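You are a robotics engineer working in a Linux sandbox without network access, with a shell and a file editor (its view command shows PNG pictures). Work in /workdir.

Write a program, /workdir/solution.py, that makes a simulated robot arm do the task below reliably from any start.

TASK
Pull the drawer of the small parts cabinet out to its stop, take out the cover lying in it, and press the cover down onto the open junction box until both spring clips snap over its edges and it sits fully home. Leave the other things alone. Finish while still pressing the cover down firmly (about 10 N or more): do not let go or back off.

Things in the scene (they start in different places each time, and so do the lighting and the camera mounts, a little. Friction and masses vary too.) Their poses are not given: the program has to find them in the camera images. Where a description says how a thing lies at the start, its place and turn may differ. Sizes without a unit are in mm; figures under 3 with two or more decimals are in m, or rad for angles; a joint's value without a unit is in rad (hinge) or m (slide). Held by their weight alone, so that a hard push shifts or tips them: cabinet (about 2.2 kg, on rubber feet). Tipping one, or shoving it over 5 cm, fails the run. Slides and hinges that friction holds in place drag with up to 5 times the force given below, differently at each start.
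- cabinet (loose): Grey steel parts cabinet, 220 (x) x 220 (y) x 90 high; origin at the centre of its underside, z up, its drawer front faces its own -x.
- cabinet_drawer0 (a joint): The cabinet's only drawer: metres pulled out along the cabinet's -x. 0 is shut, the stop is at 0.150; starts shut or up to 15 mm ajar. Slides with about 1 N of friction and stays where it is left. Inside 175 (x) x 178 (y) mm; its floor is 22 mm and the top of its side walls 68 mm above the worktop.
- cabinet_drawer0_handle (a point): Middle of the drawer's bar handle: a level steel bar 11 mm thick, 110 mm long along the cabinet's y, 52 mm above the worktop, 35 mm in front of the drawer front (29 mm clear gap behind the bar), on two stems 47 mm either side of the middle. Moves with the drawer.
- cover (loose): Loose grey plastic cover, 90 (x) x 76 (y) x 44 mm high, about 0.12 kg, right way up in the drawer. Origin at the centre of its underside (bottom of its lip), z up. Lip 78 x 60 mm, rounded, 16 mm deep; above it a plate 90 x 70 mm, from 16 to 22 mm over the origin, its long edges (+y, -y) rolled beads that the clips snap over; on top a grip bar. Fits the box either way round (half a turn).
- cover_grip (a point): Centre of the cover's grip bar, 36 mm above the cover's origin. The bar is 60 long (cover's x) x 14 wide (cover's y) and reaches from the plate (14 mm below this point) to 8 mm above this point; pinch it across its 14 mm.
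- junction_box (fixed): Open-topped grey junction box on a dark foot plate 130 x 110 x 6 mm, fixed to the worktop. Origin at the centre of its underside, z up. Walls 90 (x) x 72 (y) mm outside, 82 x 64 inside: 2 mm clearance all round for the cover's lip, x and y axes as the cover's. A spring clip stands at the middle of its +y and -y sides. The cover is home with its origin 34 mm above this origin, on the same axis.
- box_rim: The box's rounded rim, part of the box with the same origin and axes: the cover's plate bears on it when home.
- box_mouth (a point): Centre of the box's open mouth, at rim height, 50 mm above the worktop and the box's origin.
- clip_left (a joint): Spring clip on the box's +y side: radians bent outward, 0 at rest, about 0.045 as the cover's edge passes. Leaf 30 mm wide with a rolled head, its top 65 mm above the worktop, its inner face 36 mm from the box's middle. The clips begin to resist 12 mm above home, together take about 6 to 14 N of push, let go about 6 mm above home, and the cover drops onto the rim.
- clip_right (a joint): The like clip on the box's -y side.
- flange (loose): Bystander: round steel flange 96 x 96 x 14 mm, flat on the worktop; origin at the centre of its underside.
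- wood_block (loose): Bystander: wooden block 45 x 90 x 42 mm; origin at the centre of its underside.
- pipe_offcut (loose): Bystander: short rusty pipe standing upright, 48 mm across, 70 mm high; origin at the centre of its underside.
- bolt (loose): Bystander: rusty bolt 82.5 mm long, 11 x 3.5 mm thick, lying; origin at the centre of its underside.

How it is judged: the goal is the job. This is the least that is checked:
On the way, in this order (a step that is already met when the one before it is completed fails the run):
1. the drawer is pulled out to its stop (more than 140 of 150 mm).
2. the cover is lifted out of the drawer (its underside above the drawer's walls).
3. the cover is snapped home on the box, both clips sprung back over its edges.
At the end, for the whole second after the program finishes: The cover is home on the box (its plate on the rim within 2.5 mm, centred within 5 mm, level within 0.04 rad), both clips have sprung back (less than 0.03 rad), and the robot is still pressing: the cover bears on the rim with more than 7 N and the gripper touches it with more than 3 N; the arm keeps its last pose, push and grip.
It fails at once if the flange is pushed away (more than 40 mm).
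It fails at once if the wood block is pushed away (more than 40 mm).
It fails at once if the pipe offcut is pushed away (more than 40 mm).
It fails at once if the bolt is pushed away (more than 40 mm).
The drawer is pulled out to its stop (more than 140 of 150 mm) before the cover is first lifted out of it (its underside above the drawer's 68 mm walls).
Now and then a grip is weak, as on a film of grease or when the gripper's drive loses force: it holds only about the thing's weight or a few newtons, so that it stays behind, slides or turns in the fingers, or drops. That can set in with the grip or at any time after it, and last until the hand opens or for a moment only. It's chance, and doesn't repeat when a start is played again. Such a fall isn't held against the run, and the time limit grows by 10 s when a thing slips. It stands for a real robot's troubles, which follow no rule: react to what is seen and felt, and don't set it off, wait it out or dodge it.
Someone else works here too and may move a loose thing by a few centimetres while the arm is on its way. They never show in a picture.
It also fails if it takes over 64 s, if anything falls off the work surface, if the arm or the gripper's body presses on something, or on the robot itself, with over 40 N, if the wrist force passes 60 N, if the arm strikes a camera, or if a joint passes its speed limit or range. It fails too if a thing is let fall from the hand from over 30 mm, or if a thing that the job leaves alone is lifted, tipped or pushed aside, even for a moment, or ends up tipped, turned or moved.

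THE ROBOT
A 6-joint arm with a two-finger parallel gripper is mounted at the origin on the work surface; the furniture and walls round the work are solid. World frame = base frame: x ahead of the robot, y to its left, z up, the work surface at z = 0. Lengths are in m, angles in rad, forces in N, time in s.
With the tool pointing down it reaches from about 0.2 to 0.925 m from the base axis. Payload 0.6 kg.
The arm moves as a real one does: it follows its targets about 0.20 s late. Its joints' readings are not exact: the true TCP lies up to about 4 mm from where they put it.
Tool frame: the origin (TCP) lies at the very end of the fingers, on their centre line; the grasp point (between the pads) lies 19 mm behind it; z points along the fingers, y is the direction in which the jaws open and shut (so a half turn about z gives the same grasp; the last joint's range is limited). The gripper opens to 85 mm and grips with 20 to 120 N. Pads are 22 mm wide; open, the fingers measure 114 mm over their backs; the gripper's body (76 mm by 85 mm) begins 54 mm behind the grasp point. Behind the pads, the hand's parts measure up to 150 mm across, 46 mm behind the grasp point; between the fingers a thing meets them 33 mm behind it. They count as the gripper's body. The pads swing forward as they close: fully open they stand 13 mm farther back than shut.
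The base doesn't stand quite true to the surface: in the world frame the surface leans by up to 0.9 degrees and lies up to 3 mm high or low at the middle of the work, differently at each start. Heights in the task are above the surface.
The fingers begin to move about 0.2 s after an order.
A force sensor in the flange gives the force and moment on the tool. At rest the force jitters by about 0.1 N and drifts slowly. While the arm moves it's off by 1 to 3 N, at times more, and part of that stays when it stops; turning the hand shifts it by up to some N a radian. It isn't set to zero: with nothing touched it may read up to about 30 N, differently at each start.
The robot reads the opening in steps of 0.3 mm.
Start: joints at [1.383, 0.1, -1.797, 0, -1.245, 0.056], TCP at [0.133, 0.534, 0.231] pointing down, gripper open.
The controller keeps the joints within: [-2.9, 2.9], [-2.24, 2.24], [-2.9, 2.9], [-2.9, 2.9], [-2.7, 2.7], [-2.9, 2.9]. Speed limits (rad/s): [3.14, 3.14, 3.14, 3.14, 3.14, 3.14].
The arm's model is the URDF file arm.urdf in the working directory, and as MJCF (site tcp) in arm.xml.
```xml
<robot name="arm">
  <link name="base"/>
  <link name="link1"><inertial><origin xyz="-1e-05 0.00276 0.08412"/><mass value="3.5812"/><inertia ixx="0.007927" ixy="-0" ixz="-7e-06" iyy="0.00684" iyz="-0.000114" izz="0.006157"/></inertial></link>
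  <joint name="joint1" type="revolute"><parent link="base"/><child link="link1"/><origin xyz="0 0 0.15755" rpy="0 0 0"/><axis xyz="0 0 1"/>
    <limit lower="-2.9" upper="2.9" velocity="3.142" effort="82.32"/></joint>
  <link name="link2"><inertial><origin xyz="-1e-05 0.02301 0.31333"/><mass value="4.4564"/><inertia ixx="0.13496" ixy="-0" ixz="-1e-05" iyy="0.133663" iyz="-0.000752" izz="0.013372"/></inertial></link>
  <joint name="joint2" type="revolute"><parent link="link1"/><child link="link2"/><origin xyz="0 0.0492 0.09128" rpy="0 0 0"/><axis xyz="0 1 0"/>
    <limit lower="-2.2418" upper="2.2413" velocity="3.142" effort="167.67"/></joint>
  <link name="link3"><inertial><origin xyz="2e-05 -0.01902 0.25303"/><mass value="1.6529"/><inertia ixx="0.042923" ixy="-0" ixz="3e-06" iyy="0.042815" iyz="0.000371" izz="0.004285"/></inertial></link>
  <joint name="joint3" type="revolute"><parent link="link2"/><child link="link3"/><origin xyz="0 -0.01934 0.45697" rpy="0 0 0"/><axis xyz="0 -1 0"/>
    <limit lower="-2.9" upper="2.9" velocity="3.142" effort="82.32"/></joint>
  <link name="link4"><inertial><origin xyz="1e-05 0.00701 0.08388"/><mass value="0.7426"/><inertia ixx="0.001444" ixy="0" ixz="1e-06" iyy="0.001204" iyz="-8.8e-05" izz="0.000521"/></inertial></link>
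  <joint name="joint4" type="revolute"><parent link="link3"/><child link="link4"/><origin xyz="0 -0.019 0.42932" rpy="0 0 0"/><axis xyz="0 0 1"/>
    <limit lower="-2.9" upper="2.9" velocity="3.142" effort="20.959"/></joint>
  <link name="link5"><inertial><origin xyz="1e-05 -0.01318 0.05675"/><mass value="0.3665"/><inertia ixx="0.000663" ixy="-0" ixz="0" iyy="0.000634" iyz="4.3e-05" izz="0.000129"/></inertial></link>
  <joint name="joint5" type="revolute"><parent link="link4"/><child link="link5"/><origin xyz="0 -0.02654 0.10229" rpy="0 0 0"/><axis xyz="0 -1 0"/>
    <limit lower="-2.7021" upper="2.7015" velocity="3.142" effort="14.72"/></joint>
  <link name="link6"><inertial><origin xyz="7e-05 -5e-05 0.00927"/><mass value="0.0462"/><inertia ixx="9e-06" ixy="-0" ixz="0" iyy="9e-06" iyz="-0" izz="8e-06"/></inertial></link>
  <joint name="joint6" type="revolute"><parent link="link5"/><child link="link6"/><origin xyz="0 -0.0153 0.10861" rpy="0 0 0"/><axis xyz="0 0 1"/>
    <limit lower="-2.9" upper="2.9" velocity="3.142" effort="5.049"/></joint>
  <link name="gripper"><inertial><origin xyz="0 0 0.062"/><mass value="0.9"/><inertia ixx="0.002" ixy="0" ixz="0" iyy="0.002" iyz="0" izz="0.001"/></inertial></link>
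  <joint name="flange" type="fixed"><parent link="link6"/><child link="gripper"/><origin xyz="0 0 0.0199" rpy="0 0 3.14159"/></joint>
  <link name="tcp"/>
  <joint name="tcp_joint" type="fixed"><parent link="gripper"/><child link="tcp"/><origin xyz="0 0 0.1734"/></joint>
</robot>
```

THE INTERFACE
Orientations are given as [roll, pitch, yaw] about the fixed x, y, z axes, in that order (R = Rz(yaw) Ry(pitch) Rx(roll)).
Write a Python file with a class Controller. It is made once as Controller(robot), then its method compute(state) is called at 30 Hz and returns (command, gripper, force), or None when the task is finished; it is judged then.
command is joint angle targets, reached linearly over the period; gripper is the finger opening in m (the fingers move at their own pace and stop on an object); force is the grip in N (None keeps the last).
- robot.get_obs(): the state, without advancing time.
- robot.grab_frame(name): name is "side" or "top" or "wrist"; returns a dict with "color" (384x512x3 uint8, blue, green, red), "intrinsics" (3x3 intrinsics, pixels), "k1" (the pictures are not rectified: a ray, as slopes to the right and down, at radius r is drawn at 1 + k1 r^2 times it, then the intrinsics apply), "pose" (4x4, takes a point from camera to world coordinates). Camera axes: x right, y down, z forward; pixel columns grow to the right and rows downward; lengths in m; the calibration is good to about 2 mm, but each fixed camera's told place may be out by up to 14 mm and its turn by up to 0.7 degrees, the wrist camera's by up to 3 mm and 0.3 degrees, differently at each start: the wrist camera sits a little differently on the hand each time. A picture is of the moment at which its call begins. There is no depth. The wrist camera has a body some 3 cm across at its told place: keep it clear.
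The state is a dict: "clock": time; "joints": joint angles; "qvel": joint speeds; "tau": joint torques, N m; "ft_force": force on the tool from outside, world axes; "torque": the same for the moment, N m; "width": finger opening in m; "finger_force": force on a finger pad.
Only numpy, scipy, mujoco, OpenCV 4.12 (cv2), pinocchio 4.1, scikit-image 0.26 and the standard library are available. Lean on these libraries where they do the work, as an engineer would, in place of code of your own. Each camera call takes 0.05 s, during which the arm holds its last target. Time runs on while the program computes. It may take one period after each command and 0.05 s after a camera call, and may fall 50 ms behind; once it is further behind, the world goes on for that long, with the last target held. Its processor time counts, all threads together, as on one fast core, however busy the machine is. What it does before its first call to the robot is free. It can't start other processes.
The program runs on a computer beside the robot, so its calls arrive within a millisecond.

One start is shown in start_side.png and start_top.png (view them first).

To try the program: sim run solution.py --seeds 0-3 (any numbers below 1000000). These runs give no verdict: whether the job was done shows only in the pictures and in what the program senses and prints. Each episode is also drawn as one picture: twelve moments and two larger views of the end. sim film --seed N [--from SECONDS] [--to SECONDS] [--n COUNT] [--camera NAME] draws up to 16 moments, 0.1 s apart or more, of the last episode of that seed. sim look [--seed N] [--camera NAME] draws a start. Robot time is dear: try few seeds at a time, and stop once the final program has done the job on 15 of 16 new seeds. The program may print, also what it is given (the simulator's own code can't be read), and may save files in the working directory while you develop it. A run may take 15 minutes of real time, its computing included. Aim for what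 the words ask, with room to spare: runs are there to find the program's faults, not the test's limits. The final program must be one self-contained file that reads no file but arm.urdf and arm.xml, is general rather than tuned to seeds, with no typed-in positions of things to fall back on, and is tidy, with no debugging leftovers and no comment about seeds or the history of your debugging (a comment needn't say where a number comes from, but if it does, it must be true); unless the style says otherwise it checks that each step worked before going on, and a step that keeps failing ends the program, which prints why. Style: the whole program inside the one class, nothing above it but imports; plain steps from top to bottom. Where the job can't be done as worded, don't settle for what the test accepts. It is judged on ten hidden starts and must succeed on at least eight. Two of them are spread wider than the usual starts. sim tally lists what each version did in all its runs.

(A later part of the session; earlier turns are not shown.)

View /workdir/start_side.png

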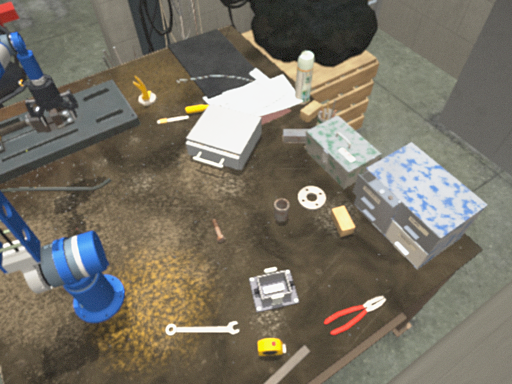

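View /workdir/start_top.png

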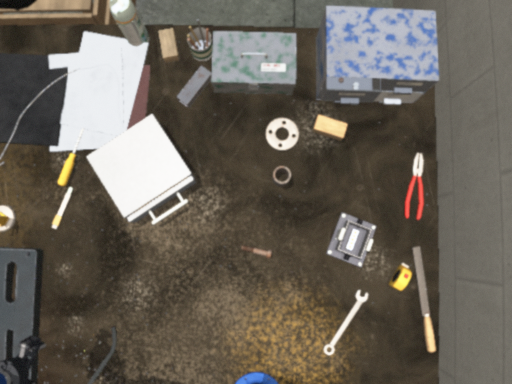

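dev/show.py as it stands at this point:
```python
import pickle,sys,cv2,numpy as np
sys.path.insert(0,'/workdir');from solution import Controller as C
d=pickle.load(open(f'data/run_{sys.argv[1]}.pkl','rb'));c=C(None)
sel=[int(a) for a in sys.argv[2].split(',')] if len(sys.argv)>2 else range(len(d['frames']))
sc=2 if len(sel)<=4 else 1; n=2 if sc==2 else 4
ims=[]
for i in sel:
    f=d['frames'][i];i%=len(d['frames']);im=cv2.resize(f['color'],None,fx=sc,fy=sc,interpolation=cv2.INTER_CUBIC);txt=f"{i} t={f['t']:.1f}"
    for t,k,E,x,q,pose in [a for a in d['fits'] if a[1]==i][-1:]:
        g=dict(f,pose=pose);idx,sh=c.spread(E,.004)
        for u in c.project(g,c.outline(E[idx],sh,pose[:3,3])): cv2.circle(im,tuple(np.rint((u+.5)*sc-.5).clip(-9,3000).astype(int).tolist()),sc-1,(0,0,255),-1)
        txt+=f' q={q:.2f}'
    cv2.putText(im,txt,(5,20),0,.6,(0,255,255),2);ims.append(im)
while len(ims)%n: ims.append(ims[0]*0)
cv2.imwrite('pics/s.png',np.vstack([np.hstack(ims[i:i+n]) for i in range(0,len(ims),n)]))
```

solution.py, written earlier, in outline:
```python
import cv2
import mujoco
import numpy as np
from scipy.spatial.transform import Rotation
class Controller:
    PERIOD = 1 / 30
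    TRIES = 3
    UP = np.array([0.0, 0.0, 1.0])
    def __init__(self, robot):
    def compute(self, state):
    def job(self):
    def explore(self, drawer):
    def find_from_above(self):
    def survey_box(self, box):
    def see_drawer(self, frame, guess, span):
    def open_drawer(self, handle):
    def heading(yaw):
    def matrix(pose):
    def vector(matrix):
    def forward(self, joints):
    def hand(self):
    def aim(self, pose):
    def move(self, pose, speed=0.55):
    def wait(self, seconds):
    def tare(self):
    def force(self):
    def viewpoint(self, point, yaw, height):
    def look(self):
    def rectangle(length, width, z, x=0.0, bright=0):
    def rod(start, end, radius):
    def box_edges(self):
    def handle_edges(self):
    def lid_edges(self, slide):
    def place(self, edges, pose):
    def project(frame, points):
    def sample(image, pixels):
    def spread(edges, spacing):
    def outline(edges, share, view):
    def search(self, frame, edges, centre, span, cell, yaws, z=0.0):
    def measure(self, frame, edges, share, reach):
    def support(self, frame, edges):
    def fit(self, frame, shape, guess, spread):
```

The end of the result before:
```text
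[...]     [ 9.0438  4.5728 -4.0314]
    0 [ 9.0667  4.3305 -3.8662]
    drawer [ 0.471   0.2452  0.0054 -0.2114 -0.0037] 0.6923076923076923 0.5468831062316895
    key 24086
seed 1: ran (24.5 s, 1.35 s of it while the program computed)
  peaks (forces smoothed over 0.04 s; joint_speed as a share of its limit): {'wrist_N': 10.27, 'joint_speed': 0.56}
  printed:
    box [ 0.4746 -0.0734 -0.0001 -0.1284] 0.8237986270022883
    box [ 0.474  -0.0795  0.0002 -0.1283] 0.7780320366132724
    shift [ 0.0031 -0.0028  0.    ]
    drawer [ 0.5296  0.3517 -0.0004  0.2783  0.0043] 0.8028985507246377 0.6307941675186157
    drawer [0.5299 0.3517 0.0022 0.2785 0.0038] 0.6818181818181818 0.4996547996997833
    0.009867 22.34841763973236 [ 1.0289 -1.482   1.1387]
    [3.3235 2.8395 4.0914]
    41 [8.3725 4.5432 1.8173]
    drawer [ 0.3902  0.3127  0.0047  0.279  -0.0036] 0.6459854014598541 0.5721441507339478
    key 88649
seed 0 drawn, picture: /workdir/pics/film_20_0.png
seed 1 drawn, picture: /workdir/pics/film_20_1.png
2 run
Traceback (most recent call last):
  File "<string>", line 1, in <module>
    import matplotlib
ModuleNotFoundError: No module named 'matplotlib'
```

```bash
cd /workdir; python3 dev/show.py 24086; cp pics/s.png pics/a.png; python3 dev/show.py 88649; cat > dev/log.py <<'E'
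import pickle,sys,numpy as np
np.set_printoptions(precision=2,suppress=True,linewidth=200)
L=pickle.load(open(f'data/run_{sys.argv[1]}.pkl','rb'))['log']
for r in L[(L[:,0]>float(sys.argv[2]))&(L[:,0]<float(sys.argv[3]))][::int(sys.argv[4])]:
    print(f'{r[0]:.2f} tgt',r[1:4]*1e3,'err',(r[7:10]-r[1:4])*1e3,'F',r[13:16],f'w {r[16]*1e3:.1f} ff {r[17]:.1f}')
E
python3 dev/log.py 88649 10 18 3
```

View /workdir/pics/a.png

View /workdir/pics/s.png

View /workdir/pics/film_20_1.png

```text
10.02 tgt [528.97 351.47  41.17] err [ 0.18 -0.15  0.62] F [-0.49 -0.18 -0.72] w 28.1 ff 0.0
10.12 tgt [528.97 351.47  41.17] err [ 0.23 -0.11  0.42] F [-0.34 -0.45 -0.57] w 28.1 ff 0.0
10.22 tgt [528.97 351.47  41.17] err [ 0.22 -0.12  0.29] F [ 0.19 -0.18 -0.39] w 28.1 ff 0.0
10.32 tgt [528.97 351.47  41.17] err [ 0.2  -0.14  0.19] F [ 0.03 -0.26 -0.12] w 28.1 ff 0.0
10.42 tgt [528.97 351.47  41.17] err [ 0.17 -0.16  0.12] F [ 0.1   0.02 -0.25] w 24.5 ff 0.0
10.52 tgt [528.97 351.47  41.17] err [ 0.3  -0.11  0.13] F [ 1.38 -0.27  0.53] w 9.9 ff 21.9
10.62 tgt [528.97 351.47  41.17] err [ 0.32 -0.09  0.11] F [ 0.63 -0.59  1.35] w 9.9 ff 22.4
10.72 tgt [528.97 351.47  41.17] err [ 0.32 -0.09  0.11] F [ 0.32 -0.79  1.27] w 9.9 ff 22.4
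10.82 tgt [528.97 351.47  41.17] err [ 0.32 -0.09  0.11] F [ 0.51 -0.72  1.27] w 9.9 ff 22.4
10.92 tgt [528.97 351.47  41.17] err [ 0.32 -0.09  0.11] F [ 0.64 -0.99  1.14] w 9.9 ff 22.4
11.02 tgt [528.97 351.47  41.17] err [ 0.31 -0.08  0.11] F [ 0.76 -1.14  1.3 ] w 9.9 ff 22.3
11.12 tgt [528.97 351.47  41.17] err [ 0.31 -0.08  0.11] F [ 0.89 -1.39  1.26] w 9.9 ff 22.3
11.22 tgt [528.77 351.41  41.17] err [ 0.51 -0.02  0.11] F [ 1.1  -1.43  1.48] w 9.9 ff 22.3
11.32 tgt [527.74 351.12  41.17] err [1.53 0.28 0.11] F [ 1.33 -1.77  1.36] w 9.9 ff 22.3
11.42 tgt [525.85 350.58  41.17] err [3.4  0.82 0.05] F [ 2.36 -1.67  3.43] w 9.9 ff 22.6
11.52 tgt [523.11 349.79  41.17] err [5.96 1.56 0.09] F [ 5.09 -1.33  1.86] w 9.9 ff 22.4
11.62 tgt [519.57 348.78  41.17] err [7.45 1.98 0.1 ] F [ 3.99 -0.51  1.64] w 9.9 ff 22.4
11.72 tgt [515.26 347.55  41.17] err [8.73 2.36 0.12] F [ 4.65 -0.91  1.99] w 9.9 ff 22.4
11.82 tgt [510.26 346.12  41.17] err [10.09  2.76  0.15] F [ 4.63 -0.66  2.22] w 9.9 ff 22.5
11.92 tgt [504.62 344.51  41.17] err [11.39  3.17  0.19] F [ 4.84 -0.47  2.47] w 9.9 ff 22.5
12.02 tgt [498.41 342.73  41.17] err [12.66  3.57  0.23] F [ 5.72 -1.31  2.6 ] w 9.9 ff 22.5
12.12 tgt [491.73 340.82  41.17] err [13.82  3.93  0.27] F [ 5.22 -0.53  2.92] w 9.9 ff 22.5
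12.22 tgt [484.66 338.8   41.17] err [14.82  4.25  0.31] F [ 5.17 -0.47  3.88] w 9.9 ff 22.6
12.32 tgt [477.28 336.69  41.17] err [15.65  4.53  0.36] F [ 5.05 -1.31  3.71] w 9.9 ff 22.6
12.42 tgt [469.71 334.52  41.17] err [16.29  4.75  0.41] F [ 4.69 -1.16  5.42] w 9.9 ff 22.7
12.52 tgt [462.03 332.33  41.17] err [16.72  4.91  0.45] F [ 4.48 -0.65  6.23] w 9.9 ff 22.7
12.62 tgt [454.35 330.13  41.17] err [16.94  5.02  0.51] F [ 5.23 -0.63  5.78] w 9.9 ff 22.7
12.72 tgt [446.78 327.97  41.17] err [16.94  5.06  0.57] F [ 4.36 -1.45  5.98] w 9.9 ff 22.7
12.82 tgt [439.41 325.86  41.17] err [16.71  5.04  0.63] F [ 5.5  -0.84  5.73] w 9.9 ff 22.8
12.92 tgt [432.33 323.84  41.17] err [16.27  4.95  0.68] F [ 5.23 -0.88  6.3 ] w 9.9 ff 22.8
13.02 tgt [425.65 321.92  41.17] err [15.62  4.81  0.74] F [ 4.5  -1.45  6.44] w 9.9 ff 22.8
13.12 tgt [419.44 320.15  41.17] err [14.76  4.61  0.79] F [ 4.8  -0.46  6.42] w 9.9 ff 22.8
13.22 tgt [413.8  318.54  41.17] err [13.7   4.35  0.82] F [ 5.24 -0.8   6.91] w 9.9 ff 22.8
13.32 tgt [408.8  317.11  41.17] err [12.32  3.99  0.73] F [4.99 0.13 5.94] w 9.9 ff 22.8
13.42 tgt [404.5  315.88  41.17] err [10.75  3.57  0.59] F [ 4.35 -0.44  5.38] w 9.9 ff 22.7
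13.52 tgt [400.95 314.86  41.17] err [9.07 3.11 0.48] F [4.51 0.09 4.99] w 9.9 ff 22.7
13.62 tgt [398.21 314.08  41.17] err [7.29 2.62 0.39] F [ 3.95 -0.2   4.25] w 9.9 ff 22.7
13.72 tgt [396.32 313.54  41.17] err [5.43 2.1  0.31] F [3.76 0.35 4.04] w 9.9 ff 22.6
13.82 tgt [395.29 313.25  41.17] err [3.62 1.58 0.21] F [4.73 0.51 3.76] w 9.9 ff 22.6
13.92 tgt [395.1  313.19  41.17] err [1.84 1.06 0.13] F [3.59 1.47 3.81] w 9.9 ff 22.6
14.02 tgt [395.1  313.19  41.17] err [0.72 0.72 0.08] F [3.85 1.55 3.88] w 9.9 ff 22.6
14.12 tgt [395.1  313.19  41.17] err [0.27 0.57 0.07] F [3.75 2.   4.11] w 9.9 ff 22.6
14.22 tgt [395.1  313.19  41.17] err [0.13 0.51 0.06] F [3.8  2.51 3.97] w 9.9 ff 22.6
14.32 tgt [394.9  313.13  41.17] err [0.26 0.53 0.06] F [3.32 2.84 4.09] w 9.9 ff 22.6
14.42 tgt [394.33 312.97  41.17] err [0.78 0.66 0.07] F [3.21 3.34 3.88] w 9.9 ff 22.6
14.52 tgt [393.75 312.8   41.17] err [1.08 0.73 0.07] F [3.09 3.74 3.99] w 9.9 ff 22.6
14.62 tgt [393.17 312.64  41.17] err [1.17 0.74 0.07] F [3.25 4.15 3.78] w 9.9 ff 22.6
14.72 tgt [392.6  312.47  41.17] err [1.18 0.73 0.07] F [3.28 4.13 4.18] w 9.9 ff 22.6
14.82 tgt [392.02 312.31  41.17] err [1.18 0.72 0.06] F [3.12 4.2  3.99] w 9.9 ff 22.6
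14.92 tgt [391.44 312.14  41.17] err [1.18 0.71 0.06] F [2.75 5.11 4.05] w 9.9 ff 22.6
15.02 tgt [390.86 311.98  41.17] err [1.18 0.71 0.05] F [3.   4.03 4.04] w 9.9 ff 22.6
15.12 tgt [390.29 311.81  41.17] err [1.18 0.71 0.05] F [2.55 4.15 4.08] w 9.9 ff 22.6
15.22 tgt [389.71 311.65  41.17] err [1.17 0.71 0.04] F [2.81 4.4  3.64] w 9.9 ff 22.6
15.32 tgt [389.13 311.48  41.17] err [1.17 0.71 0.04] F [3.12 4.68 3.27] w 9.9 ff 22.6
15.42 tgt [388.56 311.32  41.17] err [1.17 0.71 0.03] F [3.23 4.34 3.82] w 9.9 ff 22.6
15.52 tgt [387.98 311.15  41.17] err [1.4  0.83 0.08] F [4.74 3.9  3.2 ] w 9.9 ff 22.6
15.62 tgt [387.4  310.99  41.17] err [2.02 1.01 0.28] F [5.74 4.06 2.67] w 9.9 ff 22.5
15.72 tgt [387.02 310.88  41.17] err [2.44 1.15 0.5 ] F [7.12 4.38 2.21] w 9.9 ff 22.5
15.82 tgt [387.02 310.88  41.17] err [2.48 1.18 0.71] F [8.06 4.64 1.68] w 9.9 ff 22.5
15.92 tgt [387.02 310.88  41.17] err [2.52 1.19 0.86] F [8.31 4.96 1.73] w 9.9 ff 22.5
16.02 tgt [387.02 310.88  41.17] err [2.53 1.19 0.92] F [8.39 4.77 1.79] w 9.9 ff 22.5
16.12 tgt [387.02 310.88  41.17] err [2.54 1.2  0.93] F [8.27 4.8  1.64] w 9.9 ff 22.5
16.22 tgt [388.94 311.43  41.17] err [0.61 0.65 0.94] F [8.37 4.54 1.82] w 9.9 ff 22.5
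16.32 tgt [388.94 311.43  41.17] err [0.61 0.65 0.94] F [8.28 4.87 1.74] w 9.9 ff 22.5
16.42 tgt [388.94 311.43  41.17] err [0.63 0.67 0.92] F [6.85 3.75 2.31] w 9.9 ff 22.5
16.52 tgt [388.94 311.43  41.17] err [-2.83 -2.17 -0.9 ] F [-0.75 -0.32 -0.38] w 23.3 ff 0.0
16.62 tgt [388.94 311.43  41.17] err [-2.78 -2.08 -1.59] F [0.   0.73 0.04] w 28.1 ff 0.0
16.72 tgt [388.94 311.43  41.17] err [-2.17 -1.54 -1.32] F [-0.35  0.31  0.12] w 28.1 ff 0.0
16.82 tgt [388.94 311.43  41.17] err [-1.32 -0.77 -0.75] F [-0.51 -0.03 -0.2 ] w 28.1 ff 0.0
16.92 tgt [388.94 311.43  42.18] err [-0.81 -0.33 -1.4 ] F [-0.1  -0.02 -0.29] w 28.1 ff 0.0
17.02 tgt [388.94 311.43  56.24] err [ -0.49  -0.17 -15.25] F [-0.32 -0.06 -0.41] w 28.1 ff 0.0
17.12 tgt [388.94 311.43  81.17] err [ -0.89  -0.7  -36.95] F [-0.09  0.2  -1.63] w 28.1 ff 0.0
17.22 tgt [388.94 311.43 106.11] err [ -0.97  -0.88 -48.78] F [-0.13  0.   -1.81] w 28.1 ff 0.0
17.32 tgt [388.94 311.43 120.17] err [ -0.22  -0.21 -41.81] F [ 0.47 -0.08 -1.57] w 28.1 ff 0.0
17.42 tgt [388.94 311.43 121.17] err [  0.57   0.51 -21.57] F [-0.08  0.05 -0.23] w 28.1 ff 0.0
17.52 tgt [388.94 311.43 121.17] err [ 1.    0.9  -8.03] F [0.39 0.02 0.09] w 28.1 ff 0.0
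17.62 tgt [388.94 311.43 121.17] err [ 0.48  0.42 -3.11] F [-0.23  0.48 -0.42] w 31.7 ff 0.0
17.72 tgt [388.94 311.43 121.17] err [-0.12 -0.13 -1.84] F [ 0.05  0.67 -0.86] w 46.3 ff 0.0
17.82 tgt [388.94 311.43 121.17] err [-0.29 -0.28 -1.31] F [-0.11  0.63 -0.68] w 61.0 ff 0.0
```

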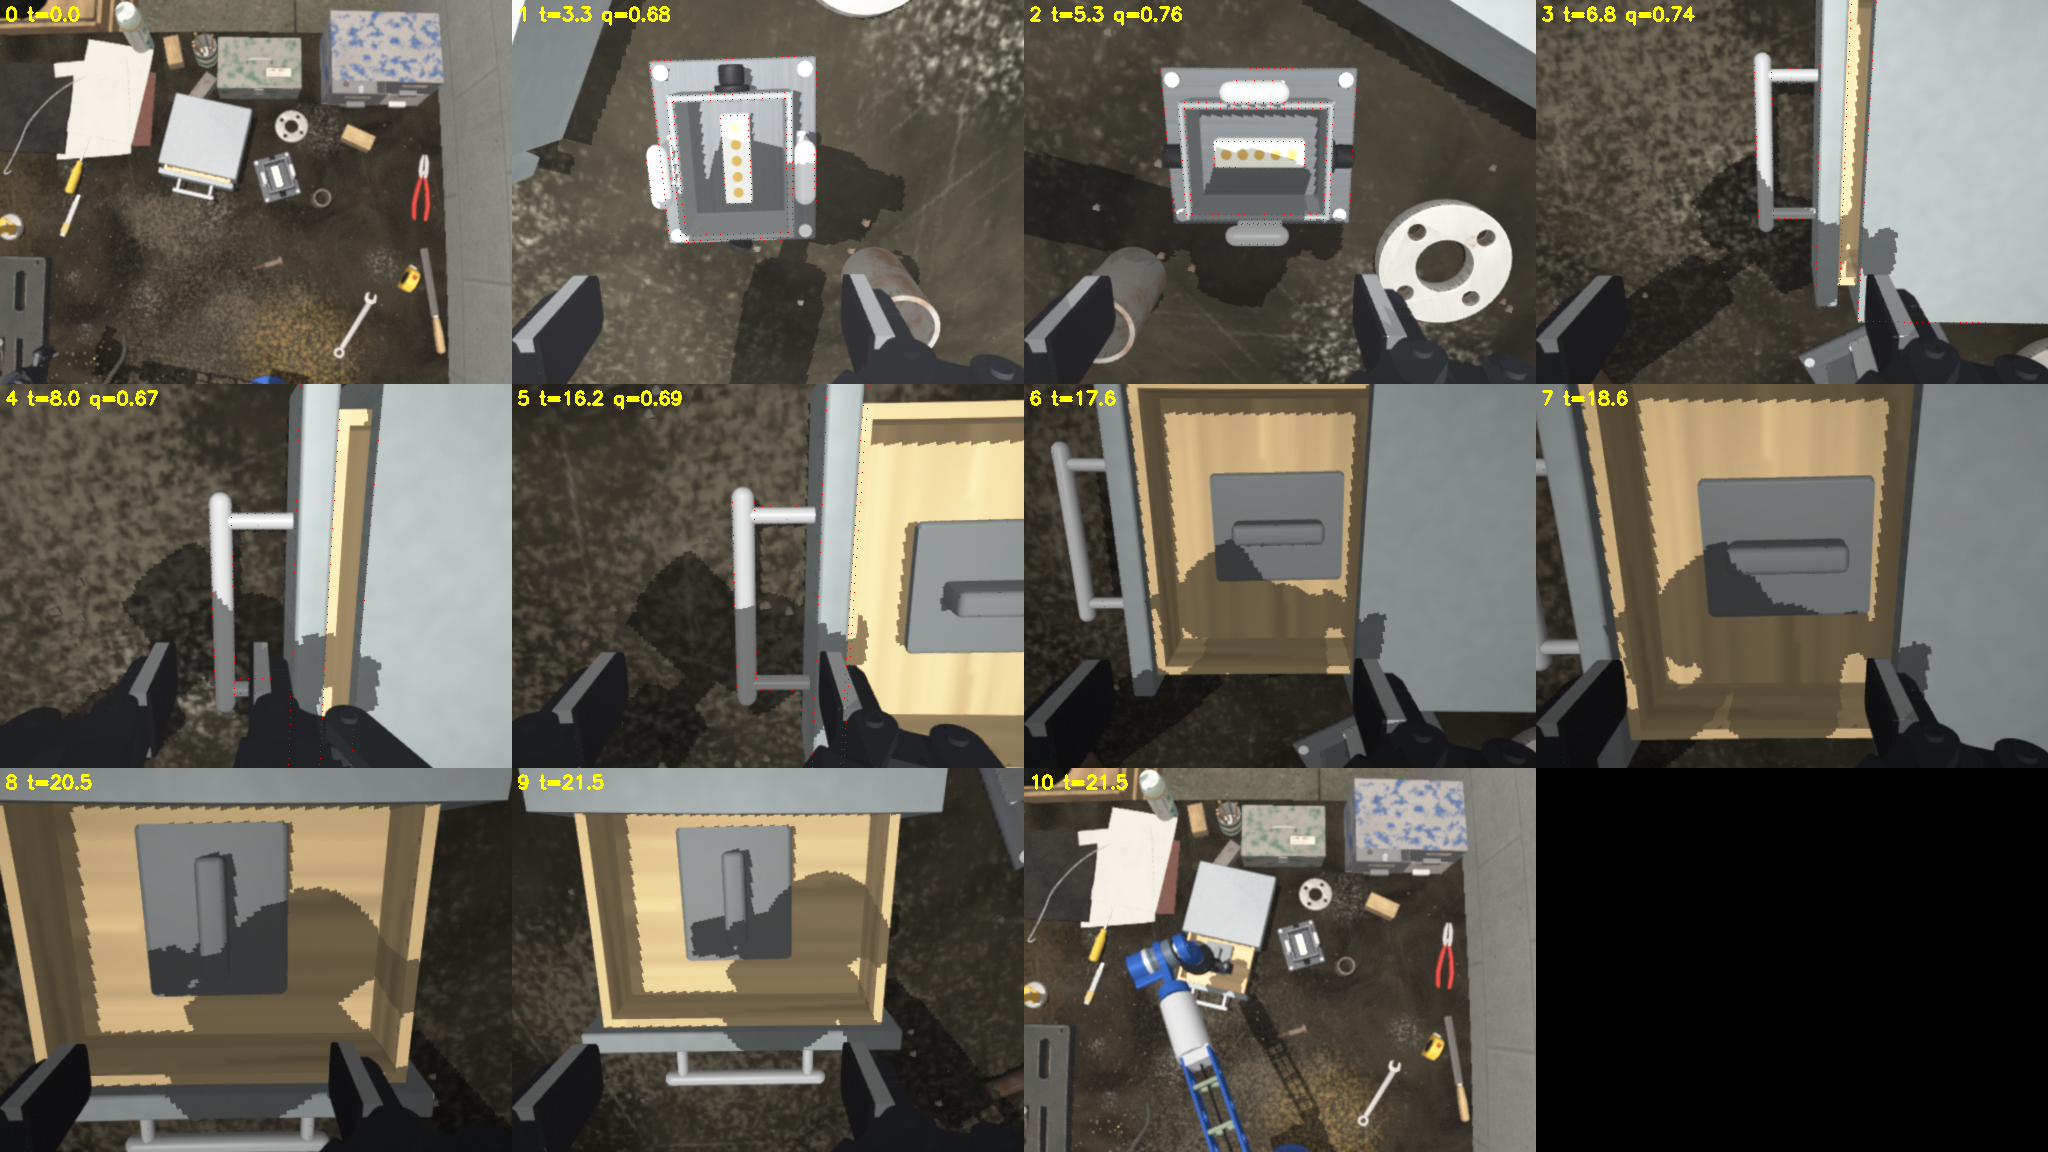

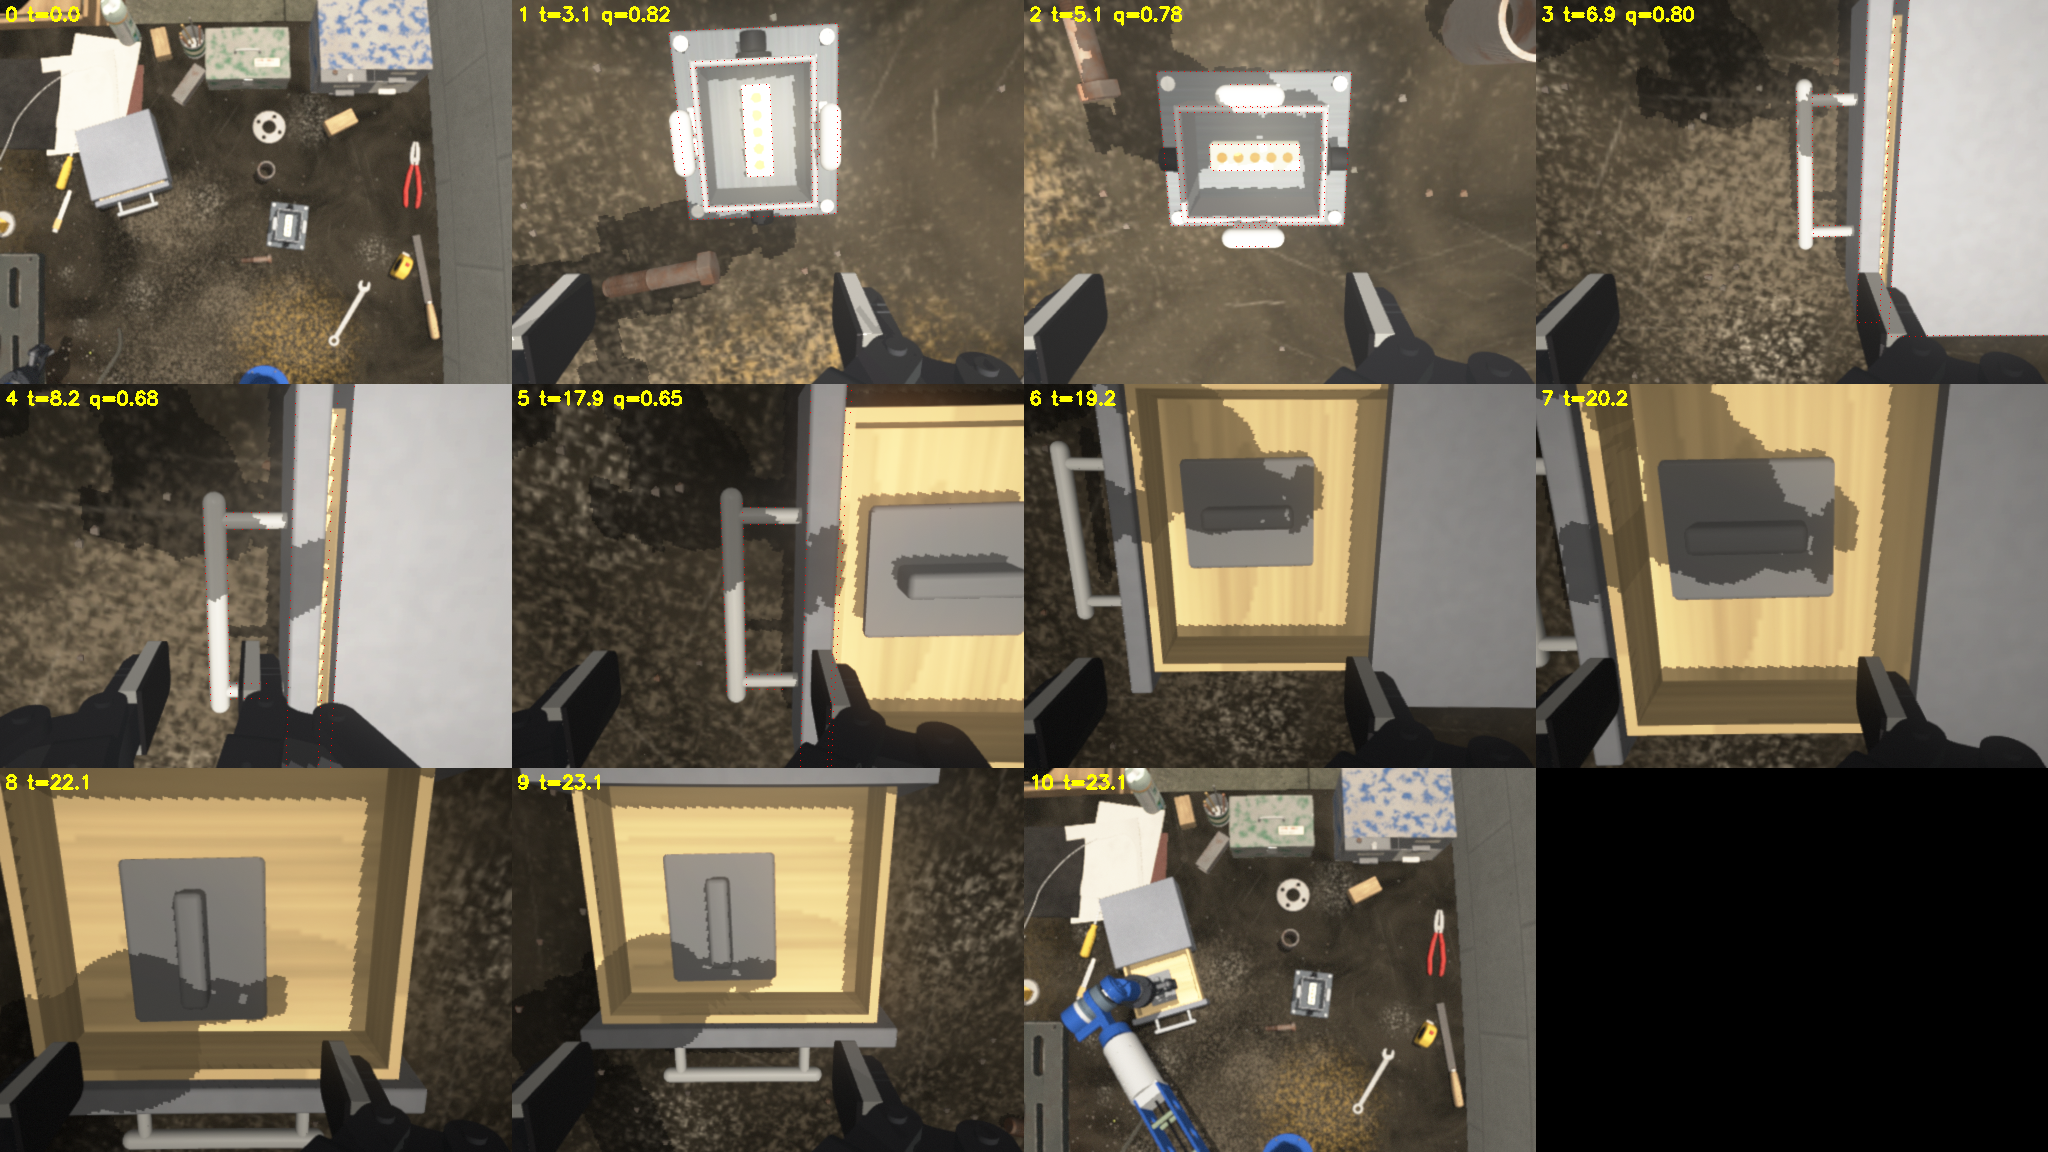

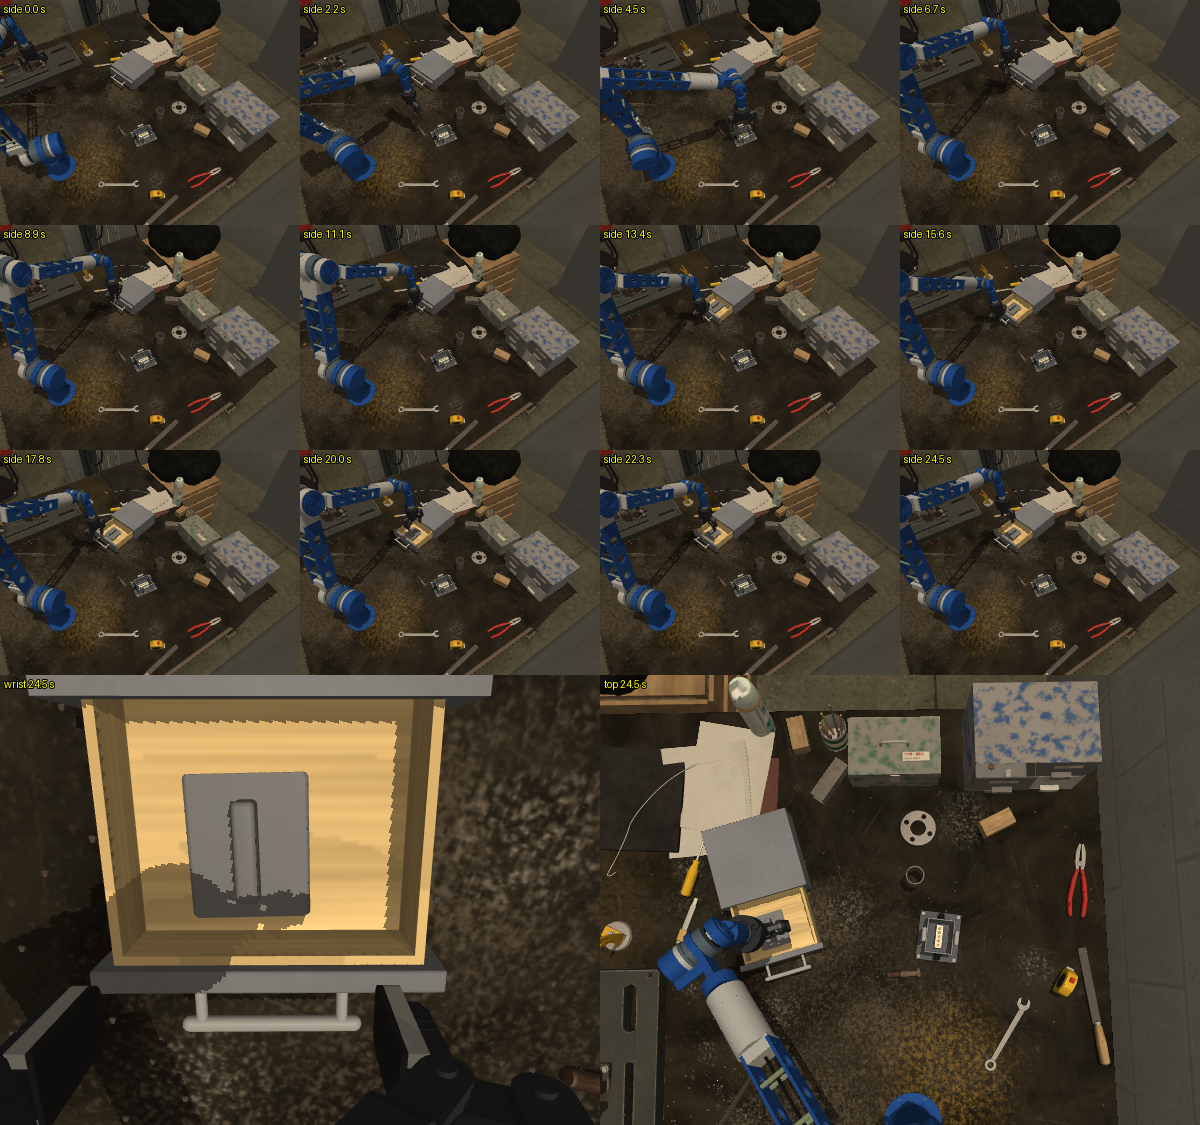

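```bash
cd /workdir; python3 dev/log.py 24086 8 16.5 4; python3 - <<'E'
import pickle,sys,numpy as np
sys.path.insert(0,'.');from solution import Controller as C
np.set_printoptions(precision=4,suppress=True,linewidth=200)
c=C(None)
for k in (24086,88649):
    d=pickle.load(open(f'data/run_{k}.pkl','rb'));g=d['fits'][-1][3]
    for i in (6,9): c.see_drawer(d['frames'][i],g,.03)
    g=d['fits'][3][3]
    def shape(x):
        op,th,fz,fw=x[4:]
        E=c.handle_edges()[:6]+c.rectangle(th,fw,fz,x=.035+th/2)+c.rectangle(.22,.22,.09,x=.035+th+.11+op,bright=1)
        return c.place(E,x[:4])
    for i,g in((3,d['fits'][3][3]),(4,d['fits'][3][3]),(6,np.r_[d['fits'][-1][3][:4],.137 if k==24086 else .149]),(9,np.r_[d['fits'][-1][3][:4],.137 if k==24086 else .149])):
        print(i,c.fit(d['frames'][i],shape,np.r_[g,.016,.08,.212],[.01,.01,.01,.1,.01,.01,.01,.01]))
E
```

```text
8.03 tgt [591.22 218.96 114.66] err [ 0.33 -0.1   1.14] F [0. 0. 0.] w 28.1 ff 0.0
8.38 tgt [591.18 218.93 112.38] err [ 0.14 -0.05  2.48] F [-0.14 -0.03 -0.  ] w 28.1 ff 0.0
8.51 tgt [591.1  218.88 107.24] err [0.25 0.08 6.41] F [0.07 0.67 0.12] w 28.1 ff 0.0
8.64 tgt [590.99 218.79  99.66] err [ 0.3   0.14 10.4 ] F [-0.46 -0.2   0.17] w 28.1 ff 0.0
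8.78 tgt [590.84 218.68  90.24] err [ 0.29  0.19 13.67] F [ 0.78  0.11 -0.06] w 28.1 ff 0.0
8.91 tgt [590.68 218.56  79.76] err [ 0.27  0.23 15.91] F [-0.11 -0.32  0.24] w 28.1 ff 0.0
9.04 tgt [590.51 218.43  69.06] err [ 0.24  0.27 16.9 ] F [-0.44 -0.01  0.12] w 28.1 ff 0.0
9.18 tgt [590.36 218.32  59.01] err [ 0.18  0.34 16.55] F [-0.09  0.25  0.34] w 28.1 ff 0.0
9.31 tgt [590.23 218.22  50.43] err [ 0.12  0.36 14.88] F [-0.22 -0.32 -0.33] w 28.1 ff 0.0
9.44 tgt [590.13 218.14  44.  ] err [ 0.05  0.36 12.  ] F [-0.66  0.52  0.4 ] w 28.1 ff 0.0
9.57 tgt [590.07 218.1   40.25] err [-0.03  0.34  8.16] F [-0.37  0.23 -0.09] w 28.1 ff 0.0
9.71 tgt [590.06 218.09  39.39] err [-0.11  0.31  3.75] F [-0.28 -0.18 -0.55] w 28.1 ff 0.0
9.84 tgt [590.06 218.09  39.39] err [0.08 0.35 1.83] F [-2.13 -0.97  7.11] w 28.1 ff 3.4
9.97 tgt [590.06 218.09  39.39] err [0.16 0.38 1.81] F [-3.72 -1.4   7.64] w 28.1 ff 3.9
10.11 tgt [590.06 218.09  39.39] err [0.19 0.4  1.8 ] F [0. 0. 0.] w 28.1 ff 4.1
10.24 tgt [590.06 218.09  39.39] err [0.19 0.4  1.8 ] F [ 0.21 -0.21  0.11] w 28.1 ff 4.1
10.38 tgt [590.06 218.09  39.39] err [0.8  0.53 1.31] F [ 4.39  1.44 -7.61] w 19.7 ff 0.0
10.51 tgt [590.06 218.09  39.39] err [0.65 0.32 0.57] F [ 4.48  2.44 -3.41] w 10.2 ff 22.3
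10.64 tgt [590.06 218.09  39.39] err [0.66 0.33 0.57] F [ 4.26  2.14 -3.7 ] w 10.2 ff 22.3
10.78 tgt [590.06 218.09  39.39] err [0.65 0.33 0.55] F [ 4.21  2.32 -2.74] w 10.2 ff 22.4
10.91 tgt [590.06 218.09  39.39] err [0.65 0.33 0.55] F [ 4.34  2.27 -2.43] w 10.2 ff 22.4
11.04 tgt [590.06 218.09  39.39] err [0.66 0.32 0.55] F [ 4.02  2.31 -2.41] w 10.2 ff 22.4
11.18 tgt [589.57 218.19  39.39] err [1.14 0.22 0.54] F [ 3.97  2.13 -2.58] w 10.2 ff 22.4
11.31 tgt [587.43 218.65  39.39] err [ 3.28 -0.24  0.54] F [ 4.05  2.29 -2.59] w 10.2 ff 22.4
11.44 tgt [583.63 219.47  39.39] err [ 7.06 -1.02  0.54] F [ 7.73  1.18 -3.31] w 10.2 ff 22.3
11.57 tgt [578.28 220.61  39.39] err [10.26 -1.74  0.56] F [ 9.39  3.19 -3.67] w 10.2 ff 22.3
11.71 tgt [571.53 222.06  39.39] err [11.83 -2.07  0.54] F [ 9.63  2.97 -3.11] w 10.2 ff 22.3
11.84 tgt [563.55 223.77  39.39] err [13.51 -2.41  0.53] F [ 9.08  2.34 -3.26] w 10.2 ff 22.3
11.97 tgt [554.58 225.69  39.39] err [15.17 -2.74  0.52] F [ 9.28  2.35 -3.45] w 10.2 ff 22.3
12.11 tgt [544.84 227.77  39.39] err [16.61 -3.01  0.51] F [ 9.54  3.03 -2.81] w 10.2 ff 22.3
12.24 tgt [534.62 229.96  39.39] err [17.65 -3.2   0.5 ] F [ 9.16  3.47 -3.11] w 10.2 ff 22.3
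12.38 tgt [524.17 232.2   39.39] err [18.24 -3.29  0.49] F [ 9.02  3.18 -3.47] w 10.2 ff 22.3
12.51 tgt [513.81 234.42  39.39] err [18.36 -3.28  0.48] F [ 9.47  4.   -3.78] w 10.2 ff 22.3
12.64 tgt [503.79 236.57  39.39] err [18.02 -3.17  0.47] F [ 9.04  3.65 -3.38] w 10.2 ff 22.3
12.78 tgt [494.4  238.58  39.39] err [17.21 -2.96  0.46] F [ 9.58  3.96 -4.22] w 10.2 ff 22.3
12.91 tgt [485.9  240.4   39.39] err [15.97 -2.66  0.45] F [ 9.14  3.33 -3.99] w 10.2 ff 22.3
13.04 tgt [478.51 241.98  39.39] err [14.32 -2.27  0.44] F [ 9.61  3.54 -3.79] w 10.2 ff 22.3
13.18 tgt [472.44 243.28  39.39] err [12.31 -1.82  0.43] F [ 9.04  4.13 -3.84] w 10.2 ff 22.3
13.31 tgt [467.85 244.26  39.39] err [10.   -1.3   0.42] F [ 8.96  3.79 -4.37] w 10.2 ff 22.3
13.44 tgt [464.87 244.9   39.39] err [ 7.45 -0.74  0.41] F [ 8.36  4.9  -4.22] w 10.2 ff 22.3
13.57 tgt [463.58 245.18  39.39] err [ 4.73 -0.15  0.41] F [ 9.23  3.85 -4.41] w 10.2 ff 22.3
13.71 tgt [463.52 245.19  39.39] err [2.39 0.36 0.4 ] F [ 9.15  3.84 -4.36] w 10.2 ff 22.3
13.84 tgt [463.52 245.19  39.39] err [1.46 0.55 0.4 ] F [ 9.3   4.04 -4.33] w 10.2 ff 22.3
13.97 tgt [463.52 245.19  39.39] err [1.22 0.61 0.4 ] F [ 8.82  4.33 -3.81] w 10.2 ff 22.3
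14.11 tgt [463.33 245.23  39.39] err [1.36 0.58 0.4 ] F [ 9.05  4.5  -3.94] w 10.2 ff 22.3
14.24 tgt [463.33 245.23  39.39] err [1.25 0.6  0.4 ] F [ 9.09  4.5  -3.84] w 10.2 ff 22.3
14.38 tgt [463.33 245.23  39.39] err [1.18 0.61 0.39] F [ 8.95  4.43 -3.9 ] w 10.2 ff 22.3
14.51 tgt [463.33 245.23  39.39] err [1.16 0.62 0.39] F [ 9.04  4.55 -3.88] w 10.2 ff 22.3
14.64 tgt [465.28 244.81  39.39] err [-0.79  1.04  0.4 ] F [ 8.94  4.19 -4.17] w 10.2 ff 22.3
14.78 tgt [465.28 244.81  39.39] err [-0.77  1.05  0.4 ] F [ 7.84  4.57 -3.93] w 10.2 ff 22.3
14.91 tgt [465.28 244.81  39.39] err [-3.17 -0.02 -0.73] F [ 1.87  3.29 -5.01] w 27.2 ff 1.5
15.04 tgt [465.28 244.81  39.39] err [-2.69 -0.03 -0.86] F [ 0.22  3.04 -3.63] w 28.1 ff 2.0
15.18 tgt [465.28 244.81  39.39] err [-1.92 -0.17 -0.82] F [ 0.03  2.85 -4.56] w 28.1 ff 1.7
15.31 tgt [465.28 244.81  43.35] err [-1.31 -0.28 -4.73] F [ 0.24  2.72 -5.88] w 28.1 ff 1.5
15.44 tgt [465.28 244.81  70.49] err [ -0.6   -0.67 -30.51] F [ 3.97  1.48 -9.08] w 28.1 ff 0.0
15.57 tgt [465.28 244.81 104.33] err [ -0.36  -1.26 -48.94] F [ 4.07  0.72 -8.85] w 28.1 ff 0.0
15.71 tgt [465.28 244.81 119.39] err [  0.85  -0.58 -35.38] F [ 5.06  1.64 -7.39] w 28.1 ff 0.0
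15.84 tgt [465.28 244.81 119.39] err [  1.87   0.03 -11.4 ] F [ 4.17  1.95 -7.36] w 28.1 ff 0.0
15.97 tgt [465.28 244.81 119.39] err [ 1.17 -0.4  -3.1 ] F [ 4.21  2.24 -8.22] w 31.7 ff 0.0
16.11 tgt [465.28 244.81 119.39] err [ 0.25 -0.85 -1.65] F [ 4.07  1.71 -8.38] w 51.1 ff 0.0
16.24 tgt [466.09 244.48 119.87] err [-0.73 -0.44 -1.51] F [ 4.11  1.59 -8.21] w 70.6 ff 0.0
drawer [ 0.481   0.2489  0.0251 -0.2059  0.1216] 0.6448598130841121 0.5926227569580078
drawer [ 0.4707  0.2446  0.0068 -0.208   0.1345] 0.6163141993957704 0.4515744745731354
3 (array([ 0.5912,  0.219 ,  0.0047, -0.21  ,  0.0137,  0.0141,  0.0869,  0.2009]), np.float64(0.9317507418397626))
4 (array([ 0.5916,  0.2184,  0.0044, -0.2106,  0.014 ,  0.014 ,  0.0843,  0.212 ]), np.float64(0.8327137546468402))
6 (array([ 0.4695,  0.2445,  0.0056, -0.206 ,  0.134 ,  0.0179,  0.0746,  0.2156]), np.float64(0.844311377245509))
9 (array([ 0.4705,  0.2445,  0.0067, -0.2071,  0.1319,  0.0188,  0.0758,  0.2133]), np.float64(0.8318318318318318))
drawer [0.392  0.3122 0.006  0.2957 0.1459] 0.44680851063829785 0.5785109400749207
drawer [0.3915 0.3126 0.0017 0.2792 0.1473] 0.5382262996941896 0.5442134141921997
3 (array([ 0.5295,  0.3517, -0.0003,  0.2789,  0.0049,  0.0155,  0.0816,  0.212 ]), np.float64(0.8057971014492754))
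4 (array([0.5297, 0.3513, 0.0002, 0.2788, 0.0068, 0.0137, 0.0864, 0.212 ]), np.float64(0.8037735849056604))
6 (array([0.3883, 0.3111, 0.0004, 0.2812, 0.1492, 0.0179, 0.0735, 0.2194]), np.float64(0.8403614457831325))
9 (array([0.3888, 0.3118, 0.0021, 0.28  , 0.1473, 0.0187, 0.0744, 0.2158]), np.float64(0.8776758409785933))
```

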